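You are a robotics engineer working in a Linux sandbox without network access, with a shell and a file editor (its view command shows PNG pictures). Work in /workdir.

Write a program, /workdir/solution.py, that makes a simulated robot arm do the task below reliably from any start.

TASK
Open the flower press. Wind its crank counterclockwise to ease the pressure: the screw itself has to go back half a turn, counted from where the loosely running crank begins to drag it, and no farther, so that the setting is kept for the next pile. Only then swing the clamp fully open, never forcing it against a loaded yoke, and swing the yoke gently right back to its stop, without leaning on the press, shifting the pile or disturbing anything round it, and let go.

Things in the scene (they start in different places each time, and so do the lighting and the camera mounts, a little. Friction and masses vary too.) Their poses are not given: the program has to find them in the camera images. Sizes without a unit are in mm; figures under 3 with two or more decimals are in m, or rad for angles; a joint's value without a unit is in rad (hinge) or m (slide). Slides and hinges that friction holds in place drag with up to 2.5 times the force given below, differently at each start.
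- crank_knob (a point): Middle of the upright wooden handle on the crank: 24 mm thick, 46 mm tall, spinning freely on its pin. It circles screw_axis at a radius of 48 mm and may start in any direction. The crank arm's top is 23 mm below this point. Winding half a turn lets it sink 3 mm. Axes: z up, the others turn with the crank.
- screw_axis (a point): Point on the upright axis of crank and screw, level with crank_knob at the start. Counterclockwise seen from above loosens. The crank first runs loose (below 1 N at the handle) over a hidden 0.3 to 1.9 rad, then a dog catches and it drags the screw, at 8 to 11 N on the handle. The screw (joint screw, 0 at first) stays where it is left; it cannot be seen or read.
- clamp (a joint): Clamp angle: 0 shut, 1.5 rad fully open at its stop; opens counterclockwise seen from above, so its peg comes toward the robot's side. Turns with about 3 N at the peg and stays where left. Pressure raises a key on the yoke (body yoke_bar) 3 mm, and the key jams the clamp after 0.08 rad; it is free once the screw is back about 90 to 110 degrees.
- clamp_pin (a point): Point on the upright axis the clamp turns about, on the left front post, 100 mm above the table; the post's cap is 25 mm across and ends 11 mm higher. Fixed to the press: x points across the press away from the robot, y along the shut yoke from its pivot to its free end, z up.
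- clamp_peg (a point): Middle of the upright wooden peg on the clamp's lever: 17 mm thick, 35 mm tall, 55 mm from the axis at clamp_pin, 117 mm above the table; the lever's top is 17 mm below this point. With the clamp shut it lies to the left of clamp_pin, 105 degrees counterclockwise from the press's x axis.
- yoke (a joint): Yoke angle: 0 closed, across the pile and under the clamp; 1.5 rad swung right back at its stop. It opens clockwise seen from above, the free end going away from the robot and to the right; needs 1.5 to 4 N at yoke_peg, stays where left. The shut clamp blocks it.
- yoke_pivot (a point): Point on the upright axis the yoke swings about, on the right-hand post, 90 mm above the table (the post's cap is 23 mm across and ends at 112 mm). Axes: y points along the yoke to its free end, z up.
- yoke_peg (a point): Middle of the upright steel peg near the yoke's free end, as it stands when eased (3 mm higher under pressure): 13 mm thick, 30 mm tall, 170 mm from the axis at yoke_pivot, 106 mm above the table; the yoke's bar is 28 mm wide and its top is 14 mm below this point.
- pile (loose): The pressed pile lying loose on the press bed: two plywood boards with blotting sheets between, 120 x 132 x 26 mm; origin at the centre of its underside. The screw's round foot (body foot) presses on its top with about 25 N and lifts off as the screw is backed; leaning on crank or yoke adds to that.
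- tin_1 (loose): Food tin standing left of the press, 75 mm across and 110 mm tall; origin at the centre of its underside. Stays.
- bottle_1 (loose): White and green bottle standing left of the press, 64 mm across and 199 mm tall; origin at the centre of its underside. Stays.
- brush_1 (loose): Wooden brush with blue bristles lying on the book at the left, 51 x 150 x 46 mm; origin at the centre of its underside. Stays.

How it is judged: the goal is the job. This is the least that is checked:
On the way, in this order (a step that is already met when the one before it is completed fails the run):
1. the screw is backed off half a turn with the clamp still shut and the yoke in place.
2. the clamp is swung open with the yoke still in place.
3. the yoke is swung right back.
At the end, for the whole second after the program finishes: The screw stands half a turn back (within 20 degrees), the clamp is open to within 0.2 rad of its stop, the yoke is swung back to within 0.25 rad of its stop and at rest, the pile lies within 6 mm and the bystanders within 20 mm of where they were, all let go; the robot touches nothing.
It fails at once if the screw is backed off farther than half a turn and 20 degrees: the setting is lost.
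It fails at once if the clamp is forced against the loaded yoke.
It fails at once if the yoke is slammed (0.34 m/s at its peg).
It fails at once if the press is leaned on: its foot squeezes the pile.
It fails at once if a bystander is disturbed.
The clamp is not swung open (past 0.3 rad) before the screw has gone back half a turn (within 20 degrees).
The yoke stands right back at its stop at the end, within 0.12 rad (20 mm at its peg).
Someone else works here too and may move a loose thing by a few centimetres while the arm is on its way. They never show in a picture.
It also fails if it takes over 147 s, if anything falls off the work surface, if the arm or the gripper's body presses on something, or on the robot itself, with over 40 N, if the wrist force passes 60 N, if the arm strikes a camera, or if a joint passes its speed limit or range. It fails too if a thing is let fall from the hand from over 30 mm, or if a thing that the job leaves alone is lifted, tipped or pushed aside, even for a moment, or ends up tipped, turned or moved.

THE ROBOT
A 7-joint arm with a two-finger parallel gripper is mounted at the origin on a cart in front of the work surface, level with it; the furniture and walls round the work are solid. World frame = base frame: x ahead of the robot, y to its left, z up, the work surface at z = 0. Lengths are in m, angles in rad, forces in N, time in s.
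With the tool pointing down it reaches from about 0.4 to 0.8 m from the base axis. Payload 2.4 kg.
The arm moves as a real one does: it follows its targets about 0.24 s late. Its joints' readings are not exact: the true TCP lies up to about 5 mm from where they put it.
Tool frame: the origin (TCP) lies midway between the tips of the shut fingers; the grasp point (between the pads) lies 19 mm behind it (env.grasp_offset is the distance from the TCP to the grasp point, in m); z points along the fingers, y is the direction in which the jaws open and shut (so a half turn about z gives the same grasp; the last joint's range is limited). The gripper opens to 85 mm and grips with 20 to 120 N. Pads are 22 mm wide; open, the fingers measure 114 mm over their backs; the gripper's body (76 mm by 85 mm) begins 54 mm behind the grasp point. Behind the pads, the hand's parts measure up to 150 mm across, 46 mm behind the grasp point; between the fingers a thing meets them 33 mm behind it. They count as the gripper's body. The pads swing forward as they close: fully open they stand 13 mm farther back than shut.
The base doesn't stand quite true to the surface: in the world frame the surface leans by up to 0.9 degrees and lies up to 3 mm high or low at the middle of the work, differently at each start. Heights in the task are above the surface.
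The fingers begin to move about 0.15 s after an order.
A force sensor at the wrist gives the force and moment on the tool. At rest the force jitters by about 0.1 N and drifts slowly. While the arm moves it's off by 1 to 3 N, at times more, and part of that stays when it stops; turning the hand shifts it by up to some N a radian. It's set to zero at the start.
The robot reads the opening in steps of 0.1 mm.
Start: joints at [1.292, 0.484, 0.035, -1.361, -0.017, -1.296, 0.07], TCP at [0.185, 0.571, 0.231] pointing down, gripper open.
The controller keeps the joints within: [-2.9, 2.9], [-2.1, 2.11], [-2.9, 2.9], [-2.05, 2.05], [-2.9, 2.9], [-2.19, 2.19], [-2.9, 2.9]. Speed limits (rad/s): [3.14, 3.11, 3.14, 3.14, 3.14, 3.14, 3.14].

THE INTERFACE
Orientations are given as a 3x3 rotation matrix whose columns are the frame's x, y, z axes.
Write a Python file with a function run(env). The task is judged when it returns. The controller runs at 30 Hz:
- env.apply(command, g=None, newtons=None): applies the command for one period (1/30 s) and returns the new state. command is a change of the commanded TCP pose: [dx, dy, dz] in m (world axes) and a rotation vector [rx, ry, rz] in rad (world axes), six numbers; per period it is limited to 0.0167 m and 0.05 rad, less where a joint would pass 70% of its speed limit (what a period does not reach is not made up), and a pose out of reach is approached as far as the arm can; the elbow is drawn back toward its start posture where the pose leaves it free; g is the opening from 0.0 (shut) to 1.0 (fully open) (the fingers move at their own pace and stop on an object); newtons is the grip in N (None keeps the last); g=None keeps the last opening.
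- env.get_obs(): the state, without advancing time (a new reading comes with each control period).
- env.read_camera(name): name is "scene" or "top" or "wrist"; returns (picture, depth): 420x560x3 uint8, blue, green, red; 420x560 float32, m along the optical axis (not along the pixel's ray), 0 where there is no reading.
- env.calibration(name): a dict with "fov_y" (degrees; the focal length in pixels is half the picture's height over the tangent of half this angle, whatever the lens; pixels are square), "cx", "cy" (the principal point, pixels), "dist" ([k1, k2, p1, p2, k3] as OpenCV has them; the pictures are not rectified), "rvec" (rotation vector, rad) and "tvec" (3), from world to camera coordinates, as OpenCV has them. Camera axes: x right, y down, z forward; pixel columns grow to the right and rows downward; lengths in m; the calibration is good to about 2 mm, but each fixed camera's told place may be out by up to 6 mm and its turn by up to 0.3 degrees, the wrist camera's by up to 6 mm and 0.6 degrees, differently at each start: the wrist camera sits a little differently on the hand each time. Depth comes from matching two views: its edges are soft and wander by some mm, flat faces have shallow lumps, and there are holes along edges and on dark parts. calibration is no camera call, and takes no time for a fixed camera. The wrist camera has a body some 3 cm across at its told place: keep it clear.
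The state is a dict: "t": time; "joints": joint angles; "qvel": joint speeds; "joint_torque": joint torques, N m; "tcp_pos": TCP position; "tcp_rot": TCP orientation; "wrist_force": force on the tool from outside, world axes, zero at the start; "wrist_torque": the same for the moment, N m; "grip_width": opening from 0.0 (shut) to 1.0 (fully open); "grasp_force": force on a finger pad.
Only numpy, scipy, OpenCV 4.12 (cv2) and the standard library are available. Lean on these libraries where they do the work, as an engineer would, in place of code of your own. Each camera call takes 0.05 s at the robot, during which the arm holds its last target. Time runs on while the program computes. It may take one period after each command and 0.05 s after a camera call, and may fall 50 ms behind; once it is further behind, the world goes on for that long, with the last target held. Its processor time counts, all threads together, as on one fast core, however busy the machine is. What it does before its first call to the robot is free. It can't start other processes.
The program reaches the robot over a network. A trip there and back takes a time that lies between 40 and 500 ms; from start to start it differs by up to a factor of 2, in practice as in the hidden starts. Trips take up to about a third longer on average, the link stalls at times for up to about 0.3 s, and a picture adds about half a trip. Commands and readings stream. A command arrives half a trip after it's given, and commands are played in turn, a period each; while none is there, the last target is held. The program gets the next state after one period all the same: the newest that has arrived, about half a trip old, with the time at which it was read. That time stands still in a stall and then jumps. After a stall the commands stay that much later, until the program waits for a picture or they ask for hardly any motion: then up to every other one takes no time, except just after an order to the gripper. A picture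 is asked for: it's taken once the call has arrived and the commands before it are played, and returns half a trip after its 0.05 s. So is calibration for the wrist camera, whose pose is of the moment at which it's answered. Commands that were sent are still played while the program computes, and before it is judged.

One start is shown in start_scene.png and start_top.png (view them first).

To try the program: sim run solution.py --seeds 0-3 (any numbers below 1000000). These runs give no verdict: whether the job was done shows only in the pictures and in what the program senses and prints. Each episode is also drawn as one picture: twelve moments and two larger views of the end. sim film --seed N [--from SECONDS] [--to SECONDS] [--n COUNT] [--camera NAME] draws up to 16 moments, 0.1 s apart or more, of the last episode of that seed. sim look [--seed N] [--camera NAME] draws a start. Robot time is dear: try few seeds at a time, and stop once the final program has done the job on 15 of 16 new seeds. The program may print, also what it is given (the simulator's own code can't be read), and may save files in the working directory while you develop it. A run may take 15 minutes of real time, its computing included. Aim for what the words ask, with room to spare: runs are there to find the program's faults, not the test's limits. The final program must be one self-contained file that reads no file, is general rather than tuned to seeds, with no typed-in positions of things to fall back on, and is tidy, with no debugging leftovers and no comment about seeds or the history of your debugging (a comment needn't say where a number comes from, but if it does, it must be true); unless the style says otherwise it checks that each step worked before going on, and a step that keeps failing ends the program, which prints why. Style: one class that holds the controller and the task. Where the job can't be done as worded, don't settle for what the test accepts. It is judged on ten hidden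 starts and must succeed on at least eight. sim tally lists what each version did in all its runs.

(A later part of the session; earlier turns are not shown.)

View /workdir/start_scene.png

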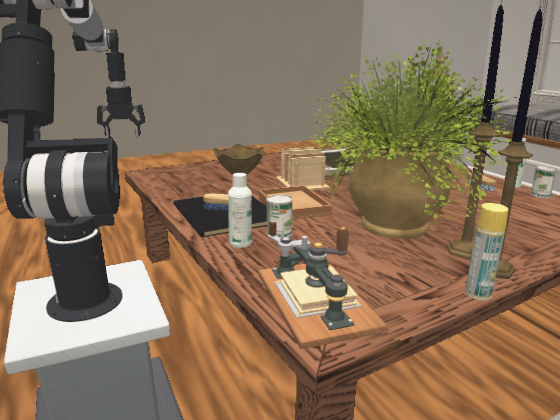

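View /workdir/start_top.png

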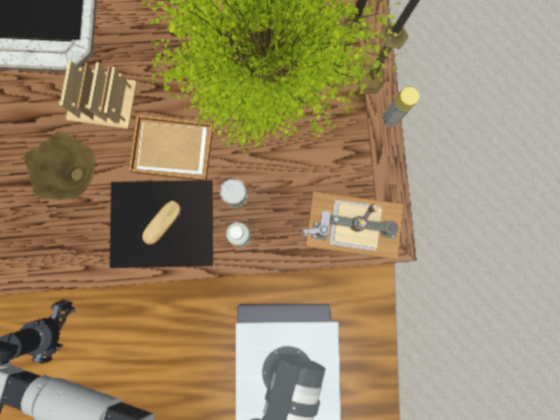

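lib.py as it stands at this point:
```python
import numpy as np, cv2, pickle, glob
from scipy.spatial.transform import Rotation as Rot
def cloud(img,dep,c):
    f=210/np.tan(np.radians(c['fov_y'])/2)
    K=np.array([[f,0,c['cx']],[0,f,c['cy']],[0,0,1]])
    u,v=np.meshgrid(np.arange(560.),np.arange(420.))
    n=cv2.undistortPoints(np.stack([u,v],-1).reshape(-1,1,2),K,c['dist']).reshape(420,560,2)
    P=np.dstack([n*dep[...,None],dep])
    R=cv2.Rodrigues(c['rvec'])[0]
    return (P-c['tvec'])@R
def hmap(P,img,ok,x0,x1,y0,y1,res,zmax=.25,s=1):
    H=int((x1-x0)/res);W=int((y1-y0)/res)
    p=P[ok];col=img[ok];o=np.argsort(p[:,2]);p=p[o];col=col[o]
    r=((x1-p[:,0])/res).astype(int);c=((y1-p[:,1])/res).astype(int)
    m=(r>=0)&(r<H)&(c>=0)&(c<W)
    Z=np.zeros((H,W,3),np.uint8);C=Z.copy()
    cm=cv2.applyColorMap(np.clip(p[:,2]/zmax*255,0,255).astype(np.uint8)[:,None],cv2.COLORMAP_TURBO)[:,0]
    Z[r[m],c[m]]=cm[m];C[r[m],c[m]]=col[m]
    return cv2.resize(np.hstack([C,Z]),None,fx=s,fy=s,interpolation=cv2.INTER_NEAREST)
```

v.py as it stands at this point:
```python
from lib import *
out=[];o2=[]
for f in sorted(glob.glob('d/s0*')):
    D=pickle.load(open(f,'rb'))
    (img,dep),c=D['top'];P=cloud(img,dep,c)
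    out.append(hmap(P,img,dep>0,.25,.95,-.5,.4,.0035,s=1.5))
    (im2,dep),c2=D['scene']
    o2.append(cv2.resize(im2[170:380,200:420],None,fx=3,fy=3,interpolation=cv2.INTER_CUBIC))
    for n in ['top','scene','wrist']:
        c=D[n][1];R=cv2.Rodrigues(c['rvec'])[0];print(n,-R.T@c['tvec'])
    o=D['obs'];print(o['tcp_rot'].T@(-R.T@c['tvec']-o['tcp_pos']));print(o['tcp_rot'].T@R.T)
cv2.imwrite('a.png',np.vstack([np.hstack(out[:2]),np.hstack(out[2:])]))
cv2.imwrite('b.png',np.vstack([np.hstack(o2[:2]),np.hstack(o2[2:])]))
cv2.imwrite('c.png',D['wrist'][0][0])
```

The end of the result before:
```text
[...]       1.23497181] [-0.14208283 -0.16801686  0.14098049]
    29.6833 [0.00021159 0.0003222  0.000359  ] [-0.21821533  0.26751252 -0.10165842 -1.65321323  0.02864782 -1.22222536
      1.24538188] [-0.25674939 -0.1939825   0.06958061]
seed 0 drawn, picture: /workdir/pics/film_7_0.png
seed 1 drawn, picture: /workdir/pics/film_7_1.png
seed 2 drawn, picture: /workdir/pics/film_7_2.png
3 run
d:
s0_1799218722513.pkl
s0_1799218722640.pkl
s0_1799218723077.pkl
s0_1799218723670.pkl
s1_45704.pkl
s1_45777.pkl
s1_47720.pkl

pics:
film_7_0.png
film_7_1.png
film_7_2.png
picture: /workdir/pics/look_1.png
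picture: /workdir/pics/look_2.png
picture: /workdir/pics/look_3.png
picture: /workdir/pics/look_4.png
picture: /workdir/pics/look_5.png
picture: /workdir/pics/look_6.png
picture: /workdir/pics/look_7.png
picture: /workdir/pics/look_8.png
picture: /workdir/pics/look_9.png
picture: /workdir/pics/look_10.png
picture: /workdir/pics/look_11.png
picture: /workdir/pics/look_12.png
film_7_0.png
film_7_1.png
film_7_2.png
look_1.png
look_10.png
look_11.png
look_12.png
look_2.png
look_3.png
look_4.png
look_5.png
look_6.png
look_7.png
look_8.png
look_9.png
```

```bash
cd /workdir; cat > v.py <<'E'
from lib import *
o=[cv2.imread('pics/look_%d.png'%i) for i in range(1,13)];print(o[0].shape)
o=[cv2.resize(i[150:290,200:440],None,fx=2,fy=2,interpolation=cv2.INTER_CUBIC) for i in o]
cv2.imwrite('a.png',np.vstack([np.hstack(o[i:i+3]) for i in range(0,12,3)]))
D=pickle.load(open('d/s1_47720.pkl','rb'))
o=[w[0][0] for w in D['w']]
cv2.imwrite('b.png',np.vstack([np.hstack(o[:3]),np.hstack(o[3:])]))
o=[]
for (img,dep),c,ob in D['w']:
    P=cloud(img,dep,c);print(dep[dep>0].min())
    z=cv2.applyColorMap(np.clip(P[...,2]/.2*255,0,255).astype(np.uint8),cv2.COLORMAP_TURBO);z[dep==0]=0;o.append(z)
cv2.imwrite('c.png',np.vstack([np.hstack(o[:3]),np.hstack(o[3:])]))
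E
python3 v.py
```

View /workdir/a.png

View /workdir/b.png

View /workdir/c.png

```text
(420, 560, 3)
0.0671823
0.06690997
0.06656414
0.066719756
0.06704069
0.06664216
```

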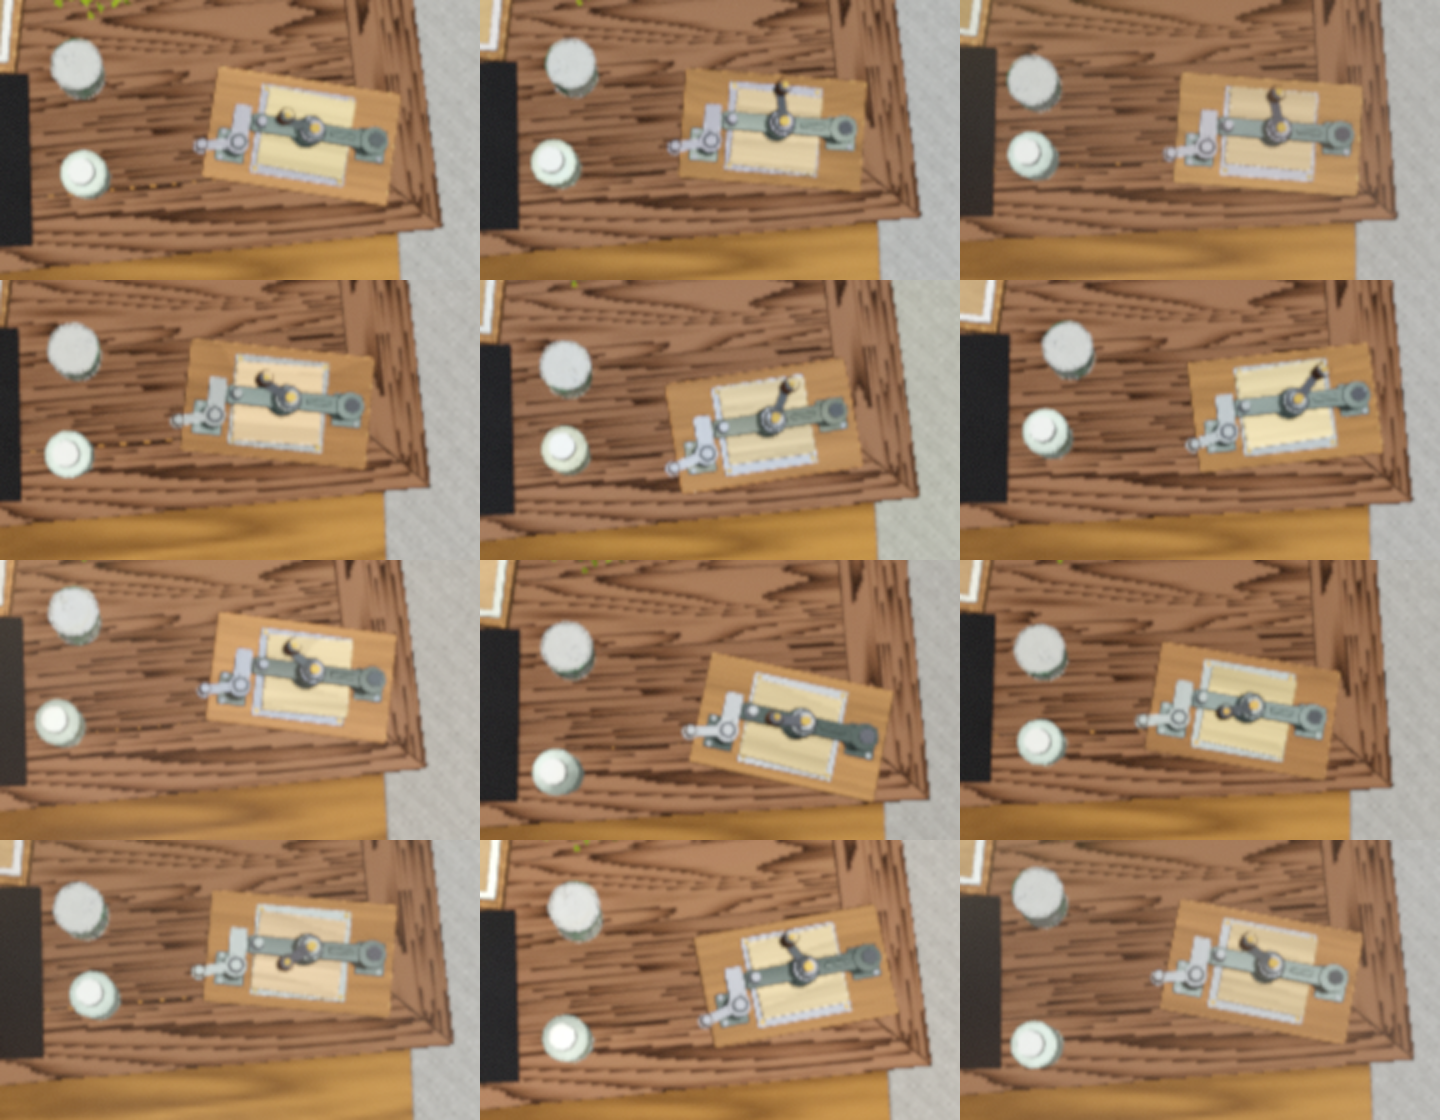

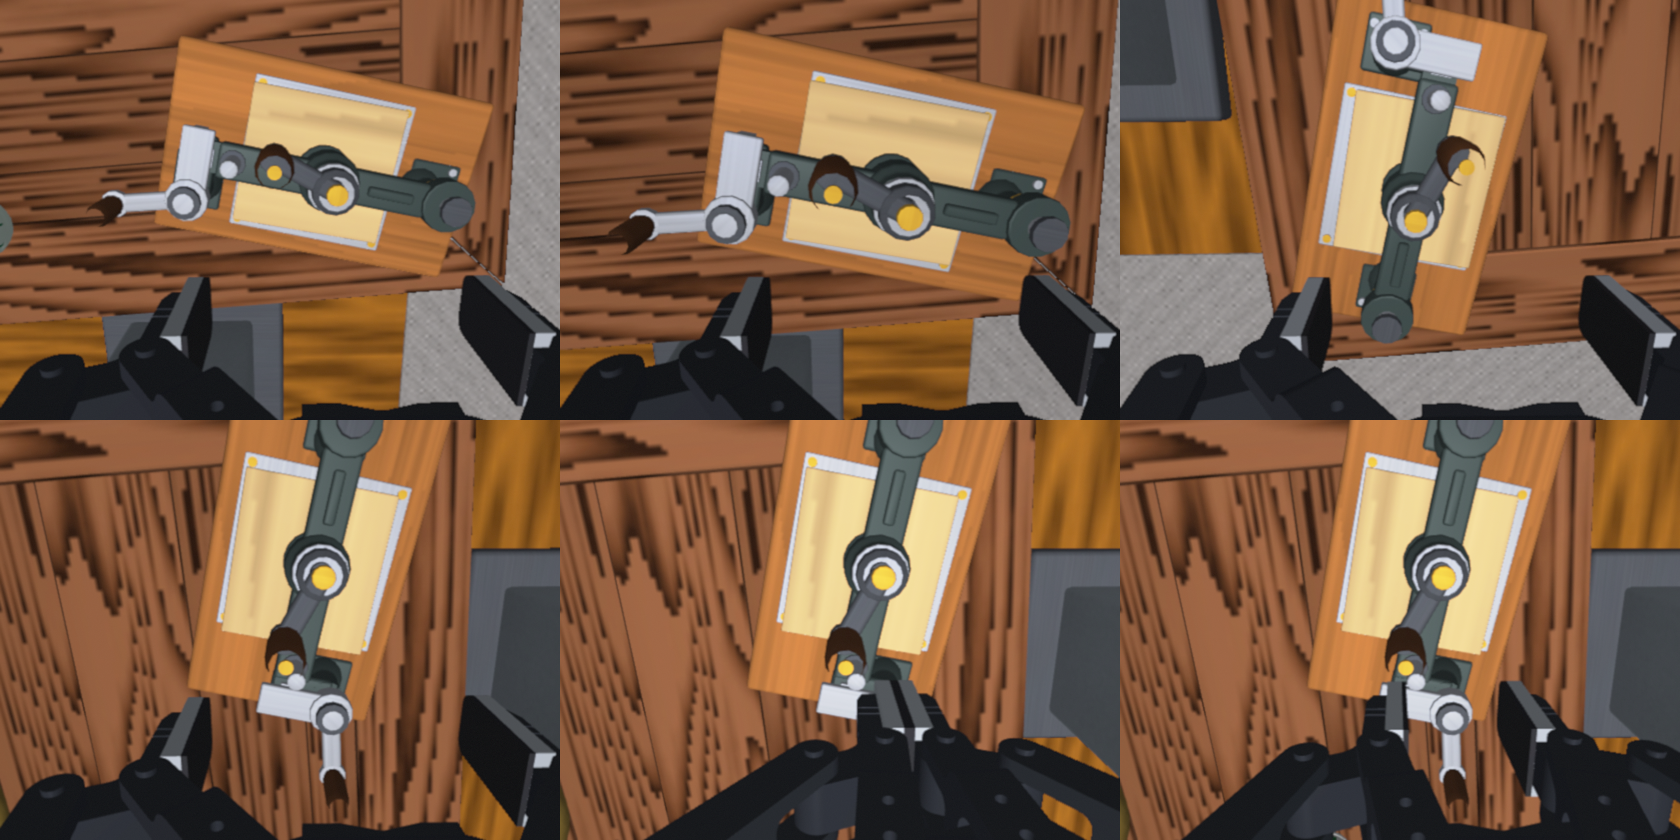

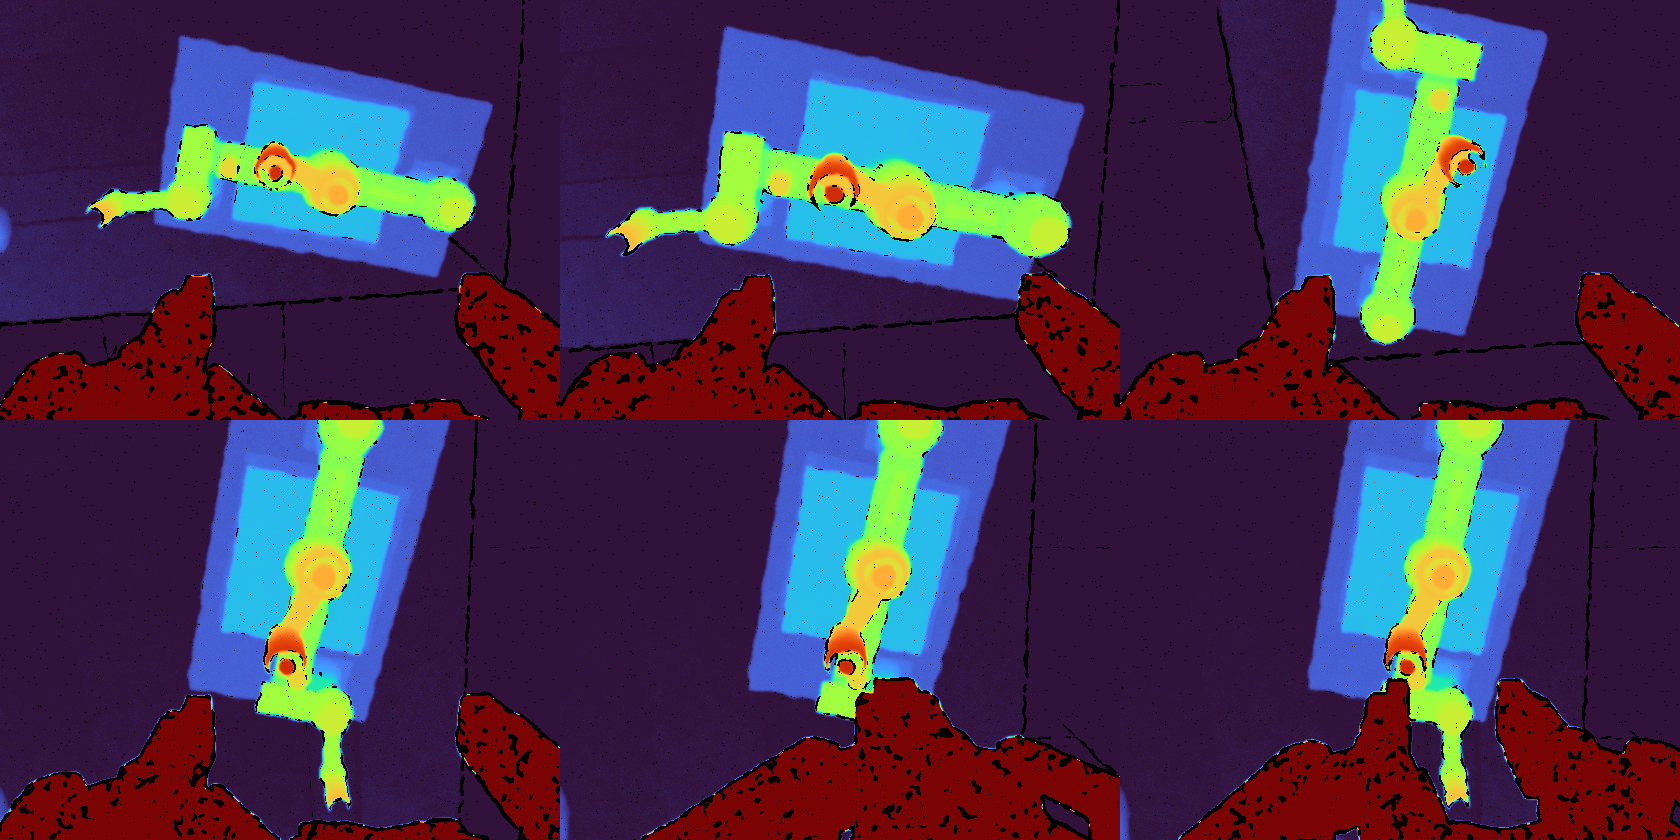

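```bash
cd /workdir; cat > v.py <<'E'
from lib import *
import matplotlib; matplotlib.use('Agg'); import matplotlib.pyplot as plt
E
python3 v.py; cat > v.py <<'E'
from lib import *
np.set_printoptions(precision=1,suppress=True,linewidth=150)
for f in sorted(glob.glob('d/s1*')):
  D=pickle.load(open(f,'rb'));print(f)
  for (img,dep),c,ob in D['w']:
    P=cloud(img,dep,c)
    h=cv2.cvtColor(img,cv2.COLOR_BGR2HSV)
    m=(h[...,0]>15)&(h[...,0]<32)&(h[...,1]>130)&(h[...,2]>110)&(P[...,2]>.11)&(P[...,2]<.2)&(dep>0)
    n,l,st,ce=cv2.connectedComponentsWithStats(m.astype(np.uint8))
    s=''
    for i in range(1,n):
        if st[i,4]>30: s+=str((np.median(P[l==i],0)*1000,int(st[i,4]),np.median(h[l==i],0))).replace('array','')
    t=P[(dep>0)&(abs(P[...,2])<.01)];A=np.c_[t[:,:2]-[.46,-.18],np.ones(len(t))]
    print(s,np.linalg.lstsq(A,t[:,2],rcond=None)[0]*1000)
  L=D['log']
(img,dep),c,ob=D['w'][1];P=cloud(img,dep,c)
h=cv2.cvtColor(img,cv2.COLOR_BGR2HSV)
cv2.imwrite('a.png',hmap(P,img,(dep>0)&(P[...,2]<.19),.38,.58,-.35,-.03,.0008,.19,s=2))
# lag + force
for i in range(0,len(L),12):
    p,y,o=L[i];print(round(o['t'],2),(o['tcp_pos']-p)*1000,o['wrist_force'],round(y,2),round(o['grip_width'],2))
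E
python3 v.py
```

View /workdir/a.png

```text
d/s1_45704.pkl
(([ 493.6, -213. ,  169.2]), 159, ([ 22., 187., 242.]))(([ 446. , -212.2,  131. ]), 341, ([ 22., 187., 241.])) [-10.5  -1.6  -6.8]
(([ 494. , -212.2,  169.6]), 240, ([ 21., 189., 238.]))(([ 446.4, -211.5,  131.2]), 493, ([ 21., 189., 236.])) [-10.8  -1.5  -6.7]
(([ 451.1, -213.9,  130.8]), 389, ([ 21., 188., 237.]))(([ 500.4, -215.8,  168.3]), 141, ([ 22., 189., 239.])) [-2.8  3.4 -6.6]
(([ 448.7, -207.2,  131.2]), 426, ([ 23., 185., 246.]))(([ 496.8, -207.1,  168.9]), 166, ([ 23., 185., 247.])) [-11.9   4.7  -6.4]
(([ 448.7, -207.1,  131.1]), 421, ([ 24., 181., 250.]))(([ 497.2, -207.2,  168.7]), 169, ([ 24., 181., 251.])) [-11.8   5.   -6.5]
(([ 448.9, -207.2,  131.1]), 420, ([ 24., 182., 250.]))(([ 496.9, -207.2,  168.8]), 168, ([ 24., 182., 250.])) [-12.2   5.9  -6.4]
d/s1_45777.pkl
(([ 511.3, -164.4,  173.3]), 171, ([ 20., 165., 233.]))(([ 462.7, -165.6,  136.1]), 354, ([ 20., 172., 232.])) [-25.3  -5.   -1.9]
(([ 511.5, -164.2,  173.7]), 274, ([ 19., 167., 228.]))(([ 463.2, -165.4,  136.3]), 532, ([ 20., 175., 227.])) [-26.6  -5.2  -1.8]
(([ 460.2, -171.7,  136. ]), 382, ([ 20., 174., 229.]))(([ 509.7, -171. ,  173.6]), 142, ([ 20., 183., 228.])) [-23.3  -9.8  -1.8]
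(([ 469.6, -168.5,  136.2]), 443, ([ 20., 171., 236.]))(([ 518.1, -166.3,  174. ]), 171, ([ 21., 183., 237.])) [-19.6  -2.9  -1.7]
(([ 469.6, -168.6,  136.2]), 440, ([ 21., 170., 238.]))(([ 518. , -166.2,  173.9]), 172, ([ 21., 182., 239.])) [-19.6  -1.8  -1.7]
(([ 469.6, -168.5,  136.1]), 441, ([ 20., 170., 238.]))(([ 518.2, -166.2,  173.8]), 178, ([ 21., 182., 239.])) [-19.3  -1.9  -1.8]
d/s1_47720.pkl
(([ 488.6, -171.6,  174.3]), 150, ([ 22., 183., 231.]))(([ 466.5, -212.8,  137.2]), 354, ([ 22., 184., 227.])) [-14.   10.   -0.1]
(([ 489.7, -171.7,  176.4]), 241, ([ 21., 185., 222.]))(([ 466.8, -212.8,  137.5]), 515, ([ 21., 186., 220.])) [-14.3  10.    0. ]
(([ 494. , -173.4,  175.4]), 179, ([ 21., 185., 222.]))(([ 469.6, -214.5,  137.1]), 402, ([ 22., 184., 225.])) [-17.2  -0.3  -0.2]
(([ 468.7, -209.9,  137.6]), 443, ([ 23., 178., 241.]))(([ 491.3, -167.2,  175.9]), 188, ([ 23., 178., 237.])) [-1.9  5.7 -0.1]
(([ 468.7, -209.7,  137.4]), 442, ([ 25., 175., 247.]))(([ 491.6, -167.2,  175.9]), 166, ([ 24., 175., 245.])) [-1.8  6.8 -0.2]
(([ 468.7, -209.7,  137.3]), 444, ([ 24., 176., 246.]))(([ 491.2, -167.3,  175.9]), 167, ([ 24., 175., 243.])) [-1.9  6.9 -0.2]
0.96 [-0.1  0.2 -0.2] [-0.1  0.   0.1] 1.26 1.0
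1.35 [-19.4  27.  -26.3] [ 0.1 -0.1  0. ] 1.21 1.0
1.75 [-41.   57.3 -54.9] [-0.2  1.1 -0.6] 1.14 1.0
2.12 [-28.9  41.3 -39.3] [-0.7 -0.2  1.1] 1.1 1.0
2.54 [-28.7  46.2  -6.9] [-1.2 -0.3  0.3] 1.0 1.0
2.92 [-68.3 112.5  -0.2] [ 1.   0.2 -0.3] 0.8 1.0
3.34 [-86.1 143.8   0.4] [ 0.4 -1.3 -0.8] 0.56 1.0
3.75 [-76.  128.3   0.4] [ 0.2 -0.1 -0.2] 0.37 1.0
4.12 [-44.2  72.8   0.2] [ 1.  -1.7  0.2] 0.3 1.0
4.55 [-7.5 36.9  5. ] [ 1.5  0.7 -0.9] 0.28 1.0
4.94 [-4.1 82.4 14.1] [1.2 0.2 0.7] 0.22 1.0
5.36 [ -5.3 114.4  20. ] [0.3 0.2 0.4] 0.15 1.0
5.75 [ -5.4 122.5  22.8] [ 0.7 -1.4  1. ] 0.08 1.0
6.16 [ -5.7 102.4  18.2] [-0.7 -0.4  0.7] 0.02 1.0
6.56 [-4.5 56.  10.4] [-1.9 -2.5 -0.2] 0.0 1.0
6.95 [-1.6 10.8  2.3] [ 0.2 -0.6  0.5] 0.0 1.0
7.31 [ 0.3  1.2 -0.3] [ 0.6 -0.3 -0.2] 0.0 1.0
8.68 [0.1 0.  3.7] [ 0.5 -0.3 -0.1] 0.0 1.0
9.11 [ 0.2 -0.  29. ] [ 0.1 -0.5  0.2] 0.0 1.0
9.45 [ 0.1 -0.  34.5] [ 0.5 -0.3  0.7] 0.0 1.0
9.92 [-0.  0.  7.] [ 0.2  0.  -0.6] 0.0 1.0
10.31 [ 0.1 -0.   0. ] [ 0.5 -0.7  0. ] 0.0 1.0
11.61 [-0.1  0.2 -0.6] [ 0.3 -0.4  0.1] 0.04 1.0
11.97 [-2.1  2.1 -6.5] [ 0.5 -0.5 -0.1] 0.35 1.0
12.39 [ -4.2   4.2 -12.8] [-0.4  0.4 -0.7] 0.83 1.0
12.78 [ -5.4   5.  -15.1] [ 0.2  0.2 -1. ] 1.29 1.0
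13.21 [ -3.7   3.3 -10.1] [ 0.5 -0.4  0.3] 1.56 1.0
13.61 [-1.3  1.  -3.2] [-0.4  0.3 -0.6] 1.57 1.0
13.99 [-0.1 -0.1 -0. ] [-0.7  0.2  0.6] 1.57 1.0
15.28 [ 0.1 -0.   0. ] [-0.2  0.  -0.1] 1.56 1.0
15.7 [ 0.1 -0.9  0. ] [-0.3  0.   0. ] 1.42 1.0
16.06 [ 0.1 -2.5  0. ] [ 0.4 -0.3  0.1] 1.12 1.0
16.5 [ 0.1 -3.4  0. ] [0.1 0.1 0.3] 0.71 1.0
16.89 [ 0.1 -4.4  0. ] [ 1.4 -0.4  0.3] 0.23 1.0
17.27 [ 0.1 -4.9 -0. ] [ 0.7 -0.6  0.2] -0.27 1.0
17.7 [ 0.1 -4.6 -0. ] [-1.2 -0.7 -0. ] -0.74 1.0
18.1 [ 0.1 -4.1 -0. ] [-0.7 -1.2 -0.1] -1.15 1.0
18.52 [ 0.1 -3.   0. ] [-0.6 -1.  -0.4] -1.44 1.0
18.91 [ 0.1 -1.7  0. ] [ 0.6 -1.1 -0.1] -1.57 1.0
19.3 [ 0.2 -0.7  0.1] [-0.9 -1.3  0.1] -1.57 1.0
19.69 [0.1 0.3 0. ] [-0.  -1.1 -0.1] -1.57 1.0
21.0 [0.1 0.  0. ] [-0.1 -1.   0.1] -1.57 1.0
21.41 [ 0. -0.  0.] [-0.1 -0.7  0.2] -1.57 0.92
21.82 [ 0.1 -0.   0. ] [ 0.1 -1.  -0. ] -1.57 0.19
22.15 [0.1 0.  0. ] [-0.1 -0.9 -0. ] -1.57 0.0
22.62 [ 0.1 -0.   0. ] [-0.1 -1.   0.1] -1.57 0.0
24.06 [0.1 0.  0. ] [-0.  -1.  -0.1] -1.57 0.0
24.43 [0.1 0.  0. ] [ 0.1 -1.   0. ] -1.57 0.0
24.86 [0. 0. 0.] [ 0.1 -0.9  0. ] -1.57 0.4
25.19 [0.1 0.  0. ] [-0. -1. -0.] -1.57 0.4
25.64 [0.1 0.  0. ] [-0.1 -0.9 -0.1] -1.57 0.4
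Traceback (most recent call last):
  File "/workdir/v.py", line 2, in <module>
    import matplotlib; matplotlib.use('Agg'); import matplotlib.pyplot as plt
    ^^^^^^^^^^^^^^^^^
ModuleNotFoundError: No module named 'matplotlib'
```

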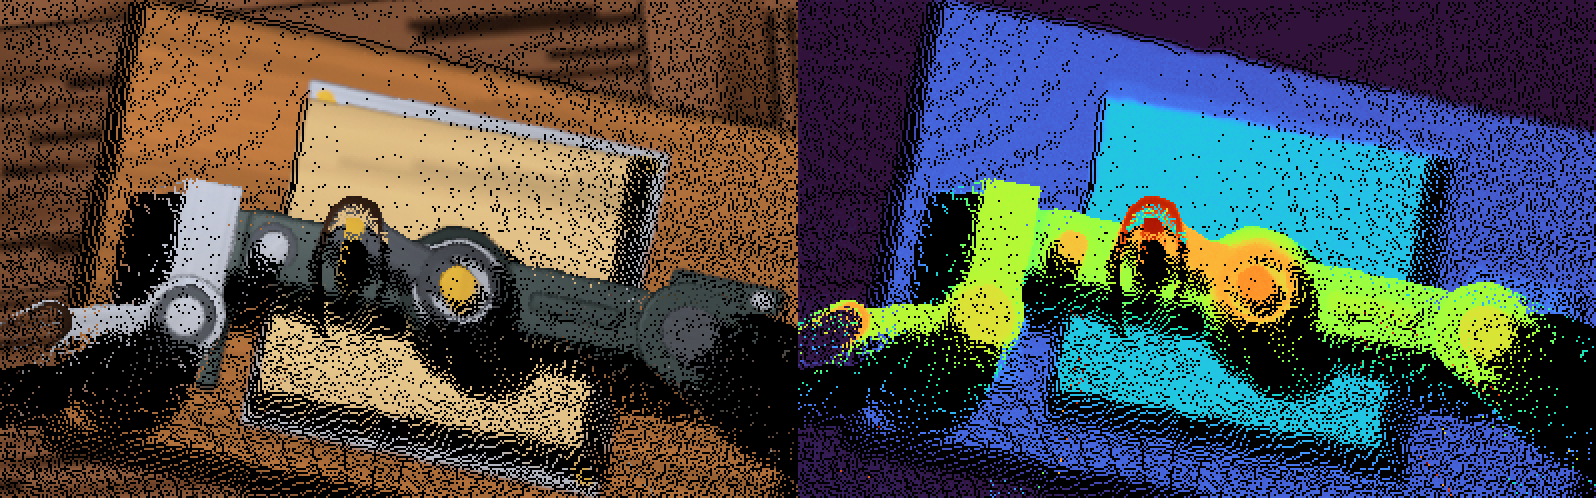

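```bash
cd /workdir; cat > v.py <<'E'
from lib import *
np.set_printoptions(precision=1,suppress=True,linewidth=150)
V=[]
for f in sorted(glob.glob('d/s0*')):
  D=pickle.load(open(f,'rb'));V.append((D['wrist'][0],D['wrist'][1],D['obs']))
for f in sorted(glob.glob('d/s1*')):
  D=pickle.load(open(f,'rb'));V+=[D['w'][0],D['w'][3]]
rows=[];crops=[]
for (img,dep),c,ob in V:
    P=(cloud(img,dep,c)-ob['tcp_pos'])@ob['tcp_rot']*1000
    m=(dep>0)&(P[...,2]<10)&(P[...,2]>-60)
    p=P[m];col=img[m]
    A=np.full((350,700,3),200,np.uint8);A[...,0]=255;B=A[:,:300].copy()
    for q,cc in zip(p,col):
        cv2.circle(A,(int(350+q[1]*5),int(50-q[2]*5)),1,cc.tolist(),-1)
        cv2.circle(B,(int(150+q[0]*5),int(50-q[2]*5)),1,cc.tolist(),-1)
    rows.append(np.hstack([A,B]))
    h=cv2.cvtColor(img,cv2.COLOR_BGR2HSV)
    g=m&(h[...,2]>70)&(h[...,1]<50)
    print([ (np.median(P[g&(P[...,1]*s>0)],0),int((g&(P[...,1]*s>0)).sum()),np.median(h[g&(P[...,1]*s>0)][:,2])) for s in (-1,1)])
    crops.append(cv2.resize(img[255:385,130:560],None,fx=2,fy=2))
cv2.imwrite('a.png',np.vstack([np.hstack(rows[:2]),np.hstack(rows[2:4])]))
cv2.imwrite('b.png',np.vstack([np.hstack(crops[i:i+2]) for i in range(0,10,2)]))
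E
python3 v.py
```

View /workdir/a.png

View /workdir/b.png

```text
[(array([  8.9, -50.8, -41.1]), 1196, np.float64(102.0)), (array([  9.2,  42.5, -42.1]), 1244, np.float64(101.0))]
[(array([ 12.1, -46. , -45. ]), 1286, np.float64(102.0)), (array([ 11.6,  45.9, -49.9]), 1675, np.float64(102.0))]
[(array([  8.1, -44.7, -41.4]), 1267, np.float64(123.0)), (array([  8.2,  48.6, -42.9]), 1394, np.float64(123.0))]
[(array([  6.9, -45.9, -38.2]), 1381, np.float64(148.0)), (array([  6.5,  47.4, -40.4]), 1335, np.float64(148.0))]
[(array([  7. , -45.9, -39.6]), 1125, np.float64(80.0)), (array([  6.4,  47.5, -40.6]), 1206, np.float64(79.0))]
[(array([  6.9, -46. , -40.5]), 1178, np.float64(80.0)), (array([  6.3,  46.9, -45.8]), 1388, np.float64(80.0))]
[(array([  8.9, -50.8, -40.7]), 1197, np.float64(109.0)), (array([  9.1,  42.5, -40.6]), 1419, np.float64(111.0))]
[(array([  8.9, -50.8, -40.9]), 1204, np.float64(114.0)), (array([  9.3,  42.5, -41.6]), 1291, np.float64(112.0))]
[(array([  8.1, -44.7, -41.2]), 1154, np.float64(84.0)), (array([  8.2,  48.8, -43. ]), 1300, np.float64(84.0))]
[(array([  8.1, -44.6, -41.8]), 1156, np.float64(85.0)), (array([  8.3,  48.7, -43.3]), 1251, np.float64(85.0))]
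```

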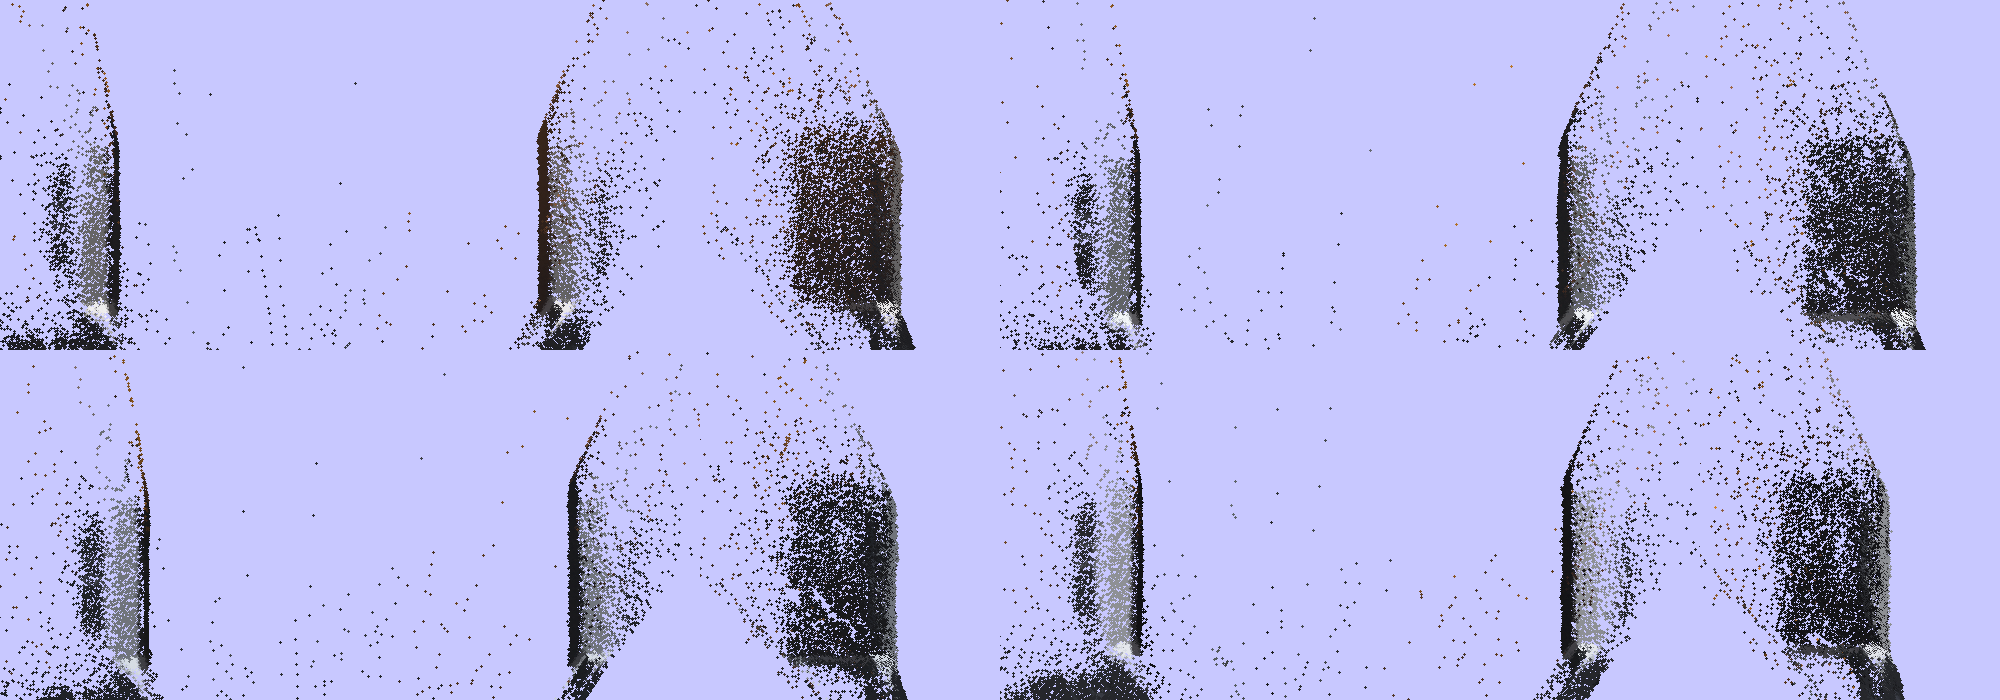

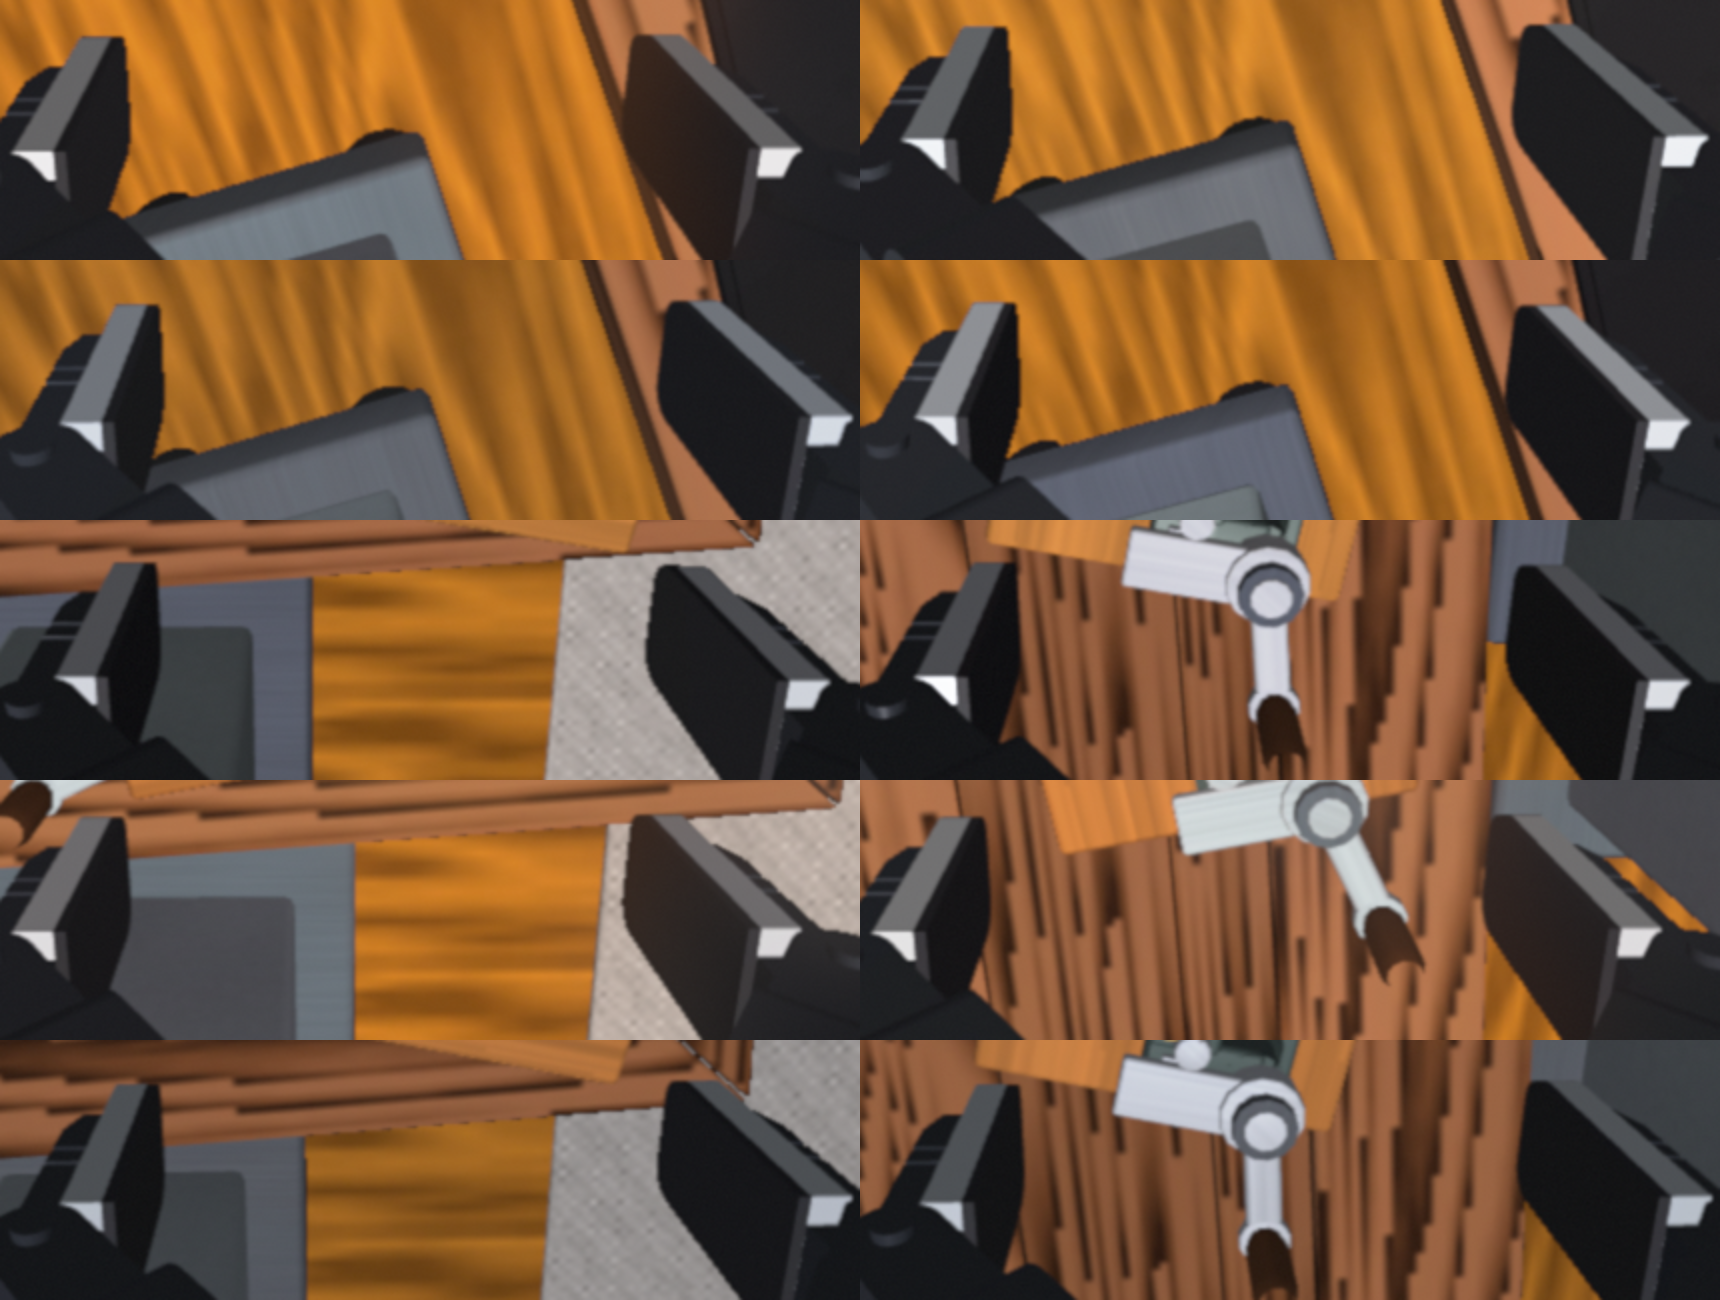

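```bash
cd /workdir; cat > v.py <<'E'
from lib import *
np.set_printoptions(precision=1,suppress=True,linewidth=170)
V=[]
for f in sorted(glob.glob('d/s0*')):
  D=pickle.load(open(f,'rb'));V.append((D['wrist'][0],D['wrist'][1],D['obs']))
for f in sorted(glob.glob('d/s1*')):
  D=pickle.load(open(f,'rb'));V+=[D['w'][0],D['w'][2],D['w'][3]]
for (img,dep),c,ob in V:
    P=(cloud(img,dep,c)-ob['tcp_pos'])@ob['tcp_rot']*1000
    out=[]
    for s in (-1,1):
        m=(dep>0)&(np.abs(P-[8,s*46.5,-51])<[12,12,10]).all(-1)
        g=img.min(-1); top=np.percentile(g[m],99.5)
        w=m&(g>.85*top)
        out.append(np.median(P[w],0));out.append(np.array([w.sum(),top]))
    print(*out,(out[0]+out[2])/2)
for f in sorted(glob.glob('d/s1*')):
  D=pickle.load(open(f,'rb'));print(f)
  for (img,dep),c,ob in D['w'][:2]:
    P=cloud(img,dep,c)
    t=P[(dep>0)&(abs(P[...,2])<.012)];A=np.c_[t[:,:2],np.ones(len(t))];k=np.linalg.lstsq(A,t[:,2],rcond=None)[0]
    n=np.r_[-k[:2],1];n/=np.linalg.norm(n)
    R=Rot.align_vectors([n],[[0,0,1]])[0].as_matrix();Q=(P-[0,0,k[2]])@R*1000
    F=[]
    for lo,hi in[(108.5,115),(120.5,127),(135,141)]:
        m=cv2.morphologyEx(((Q[...,2]>lo)&(Q[...,2]<hi)&(dep>0)).astype(np.uint8),cv2.MORPH_OPEN,np.ones((3,3)))
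        N,l,st,_=cv2.connectedComponentsWithStats(m)
        for i in range(1,N):
            if st[i,4]>100:
                q=Q[l==i];F.append((q.mean(0),q[:,:2].std(0)*2,np.median(q[:,2])))
    piv=min(F,key=lambda f:f[0][1])[0];s=max(F,key=lambda f:f[0][2]-f[1].max())[0]
    y=(s-piv)[:2];y/=np.linalg.norm(y);x=np.array([y[1],-y[0]])
    for c_,r,z in F: print('  ',np.array([(c_-piv)[:2]@x,(c_-piv)[:2]@y,z]),r)
    print()
L=np.dstack([(Q-piv)[...,:2]@x,(Q-piv)[...,:2]@y,Q[...,2]])/1000
cv2.imwrite('a.png',hmap(L,img,(dep>0)&(L[...,2]<.19),-.1,.1,-.06,.28,.001,.19,s=2))
for nm,(a,b) in dict(bed=(-.05,.01),pile=(.04,.07),bar=(0,.15),plate=(0,.2),lever=(-.043,.235),hub=(0,.088)).items():
    m=(dep>0)&(np.hypot(L[...,0]-a,L[...,1]-b)<.004);print(nm,np.median(L[m][:,2]) if m.any() else None)
m=(dep>0)&(abs(L[...,2]-.018)<.003);print(np.percentile(L[m],[.5,99.5],axis=0)*1000)
m=(dep>0)&(abs(L[...,2]-.047)<.003);print(np.percentile(L[m],[1,99],axis=0)*1000)
E
python3 v.py
```

View /workdir/a.png

```text
[  7.9 -49.6 -51.9] [131. 238.] [  7.7  42.  -51.6] [189. 233.] [  7.8  -3.8 -51.7]
[ 11.2 -45.1 -53.9] [114. 243.] [ 10.4  46.3 -53.5] [225. 239.] [ 10.8   0.6 -53.7]
[  7.3 -43.3 -53. ] [ 99. 214.] [  6.8  48.4 -52.1] [206. 213.] [  7.1   2.5 -52.5]
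[  6.1 -44.9 -49.9] [104. 228.] [  4.8  46.9 -50.2] [195. 228.] [  5.5   1.  -50. ]
[  6.1 -44.9 -50. ] [100. 211.] [  5.   47.  -50.2] [191. 208.] [  5.5   1.  -50.1]
[  5.8 -44.9 -49.8] [100. 203.] [  5.1  46.9 -50.3] [189. 202.] [  5.4   1.  -50.1]
[  5.9 -44.9 -49.8] [108. 253.] [  5.   46.9 -50.2] [191. 222.] [  5.4   1.  -50. ]
[  8.1 -49.7 -51.8] [121. 223.] [  7.7  42.1 -51.6] [187. 217.] [  7.9  -3.8 -51.7]
[  7.9 -49.7 -51.8] [120. 222.] [  7.7  42.2 -51.5] [187. 216.] [  7.8  -3.7 -51.6]
[  7.9 -49.6 -51.7] [124. 229.] [  7.7  42.1 -51.6] [187. 222.] [  7.8  -3.8 -51.6]
[  7.3 -43.4 -52.9] [ 96. 184.] [  6.6  48.4 -51.9] [203. 181.] [  7.    2.5 -52.4]
[  7.5 -43.3 -53. ] [ 97.  181.3] [  6.7  48.5 -52.1] [205. 181.] [  7.1   2.6 -52.6]
[  7.3 -43.4 -52.9] [ 96. 196.] [  6.7  48.5 -52. ] [204. 185.] [  7.    2.6 -52.5]
d/s1_45704.pkl
   [-34.3 196.7 110.9] [11.4 11.5]
   [  0.    0.  111.5] [10.8 10.6]
   [ -0.3 168.9 122.8] [5.8 5.2]
   [ -0.   93.9 137.7] [6.6 6.6]

   [-34.  197.2 111.2] [11.4 11.8]
   [  0.    0.  111.3] [10.8 11.1]
   [-44.1 246.4 112.5] [7.  5.7]
   [  0.1 167.9 122.9] [5.4 6.2]
   [ -0.   94.1 137.7] [6.7 6.9]

d/s1_45777.pkl
   [  0.   0. 112.] [11.3 11.1]
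   [-33.4 197.4 111.2] [11.  12.1]
   [  0.5 168.4 123.1] [6.3 4.9]
   [ -0.   94.2 138.1] [7.1 7. ]

   [  0.    0.  112.1] [10.8 11.2]
   [-32.  196.2 111.1] [ 9.9 12.2]
   [-43.  246.1 111.7] [5.6 6.4]
   [  0.2 167.9 123.2] [5.4 5.9]
   [-43.6 245.9 123.4] [5. 6.]
   [  0.   94.1 138.2] [6.6 7.3]

d/s1_47720.pkl
   [-33.8 196.7 111.2] [11.5 11.4]
   [  0.    0.  111.4] [10.7 11.6]
   [ -0.2 168.7 123.2] [6.1 4.9]
   [ -0.   93.5 137.9] [6.4 6.2]

   [-33.7 196.9 111.1] [11.5 11.8]
   [-44.  245.6 111.8] [7.2 5.7]
   [  0.    0.  111.6] [10.7 11.1]
   [  0.  167.9 123.2] [5.6 5. ]
   [-43.9 245.1 123.6] [6. 4.]
   [  0.   94.  137.9] [6.8 7. ]

bed 0.02103535865552271
pile 0.05094589787390941
bar 0.2910094592625163
plate 0.099459366914617
lever 0.09873888614513643
hub 0.13790135291900674
[[-89.3 -51.8  15.2]
 [ 87.5 239.1  21. ]]
[[-73.3 -19.8  44.1]
 [ 64.  221.5  50. ]]
```

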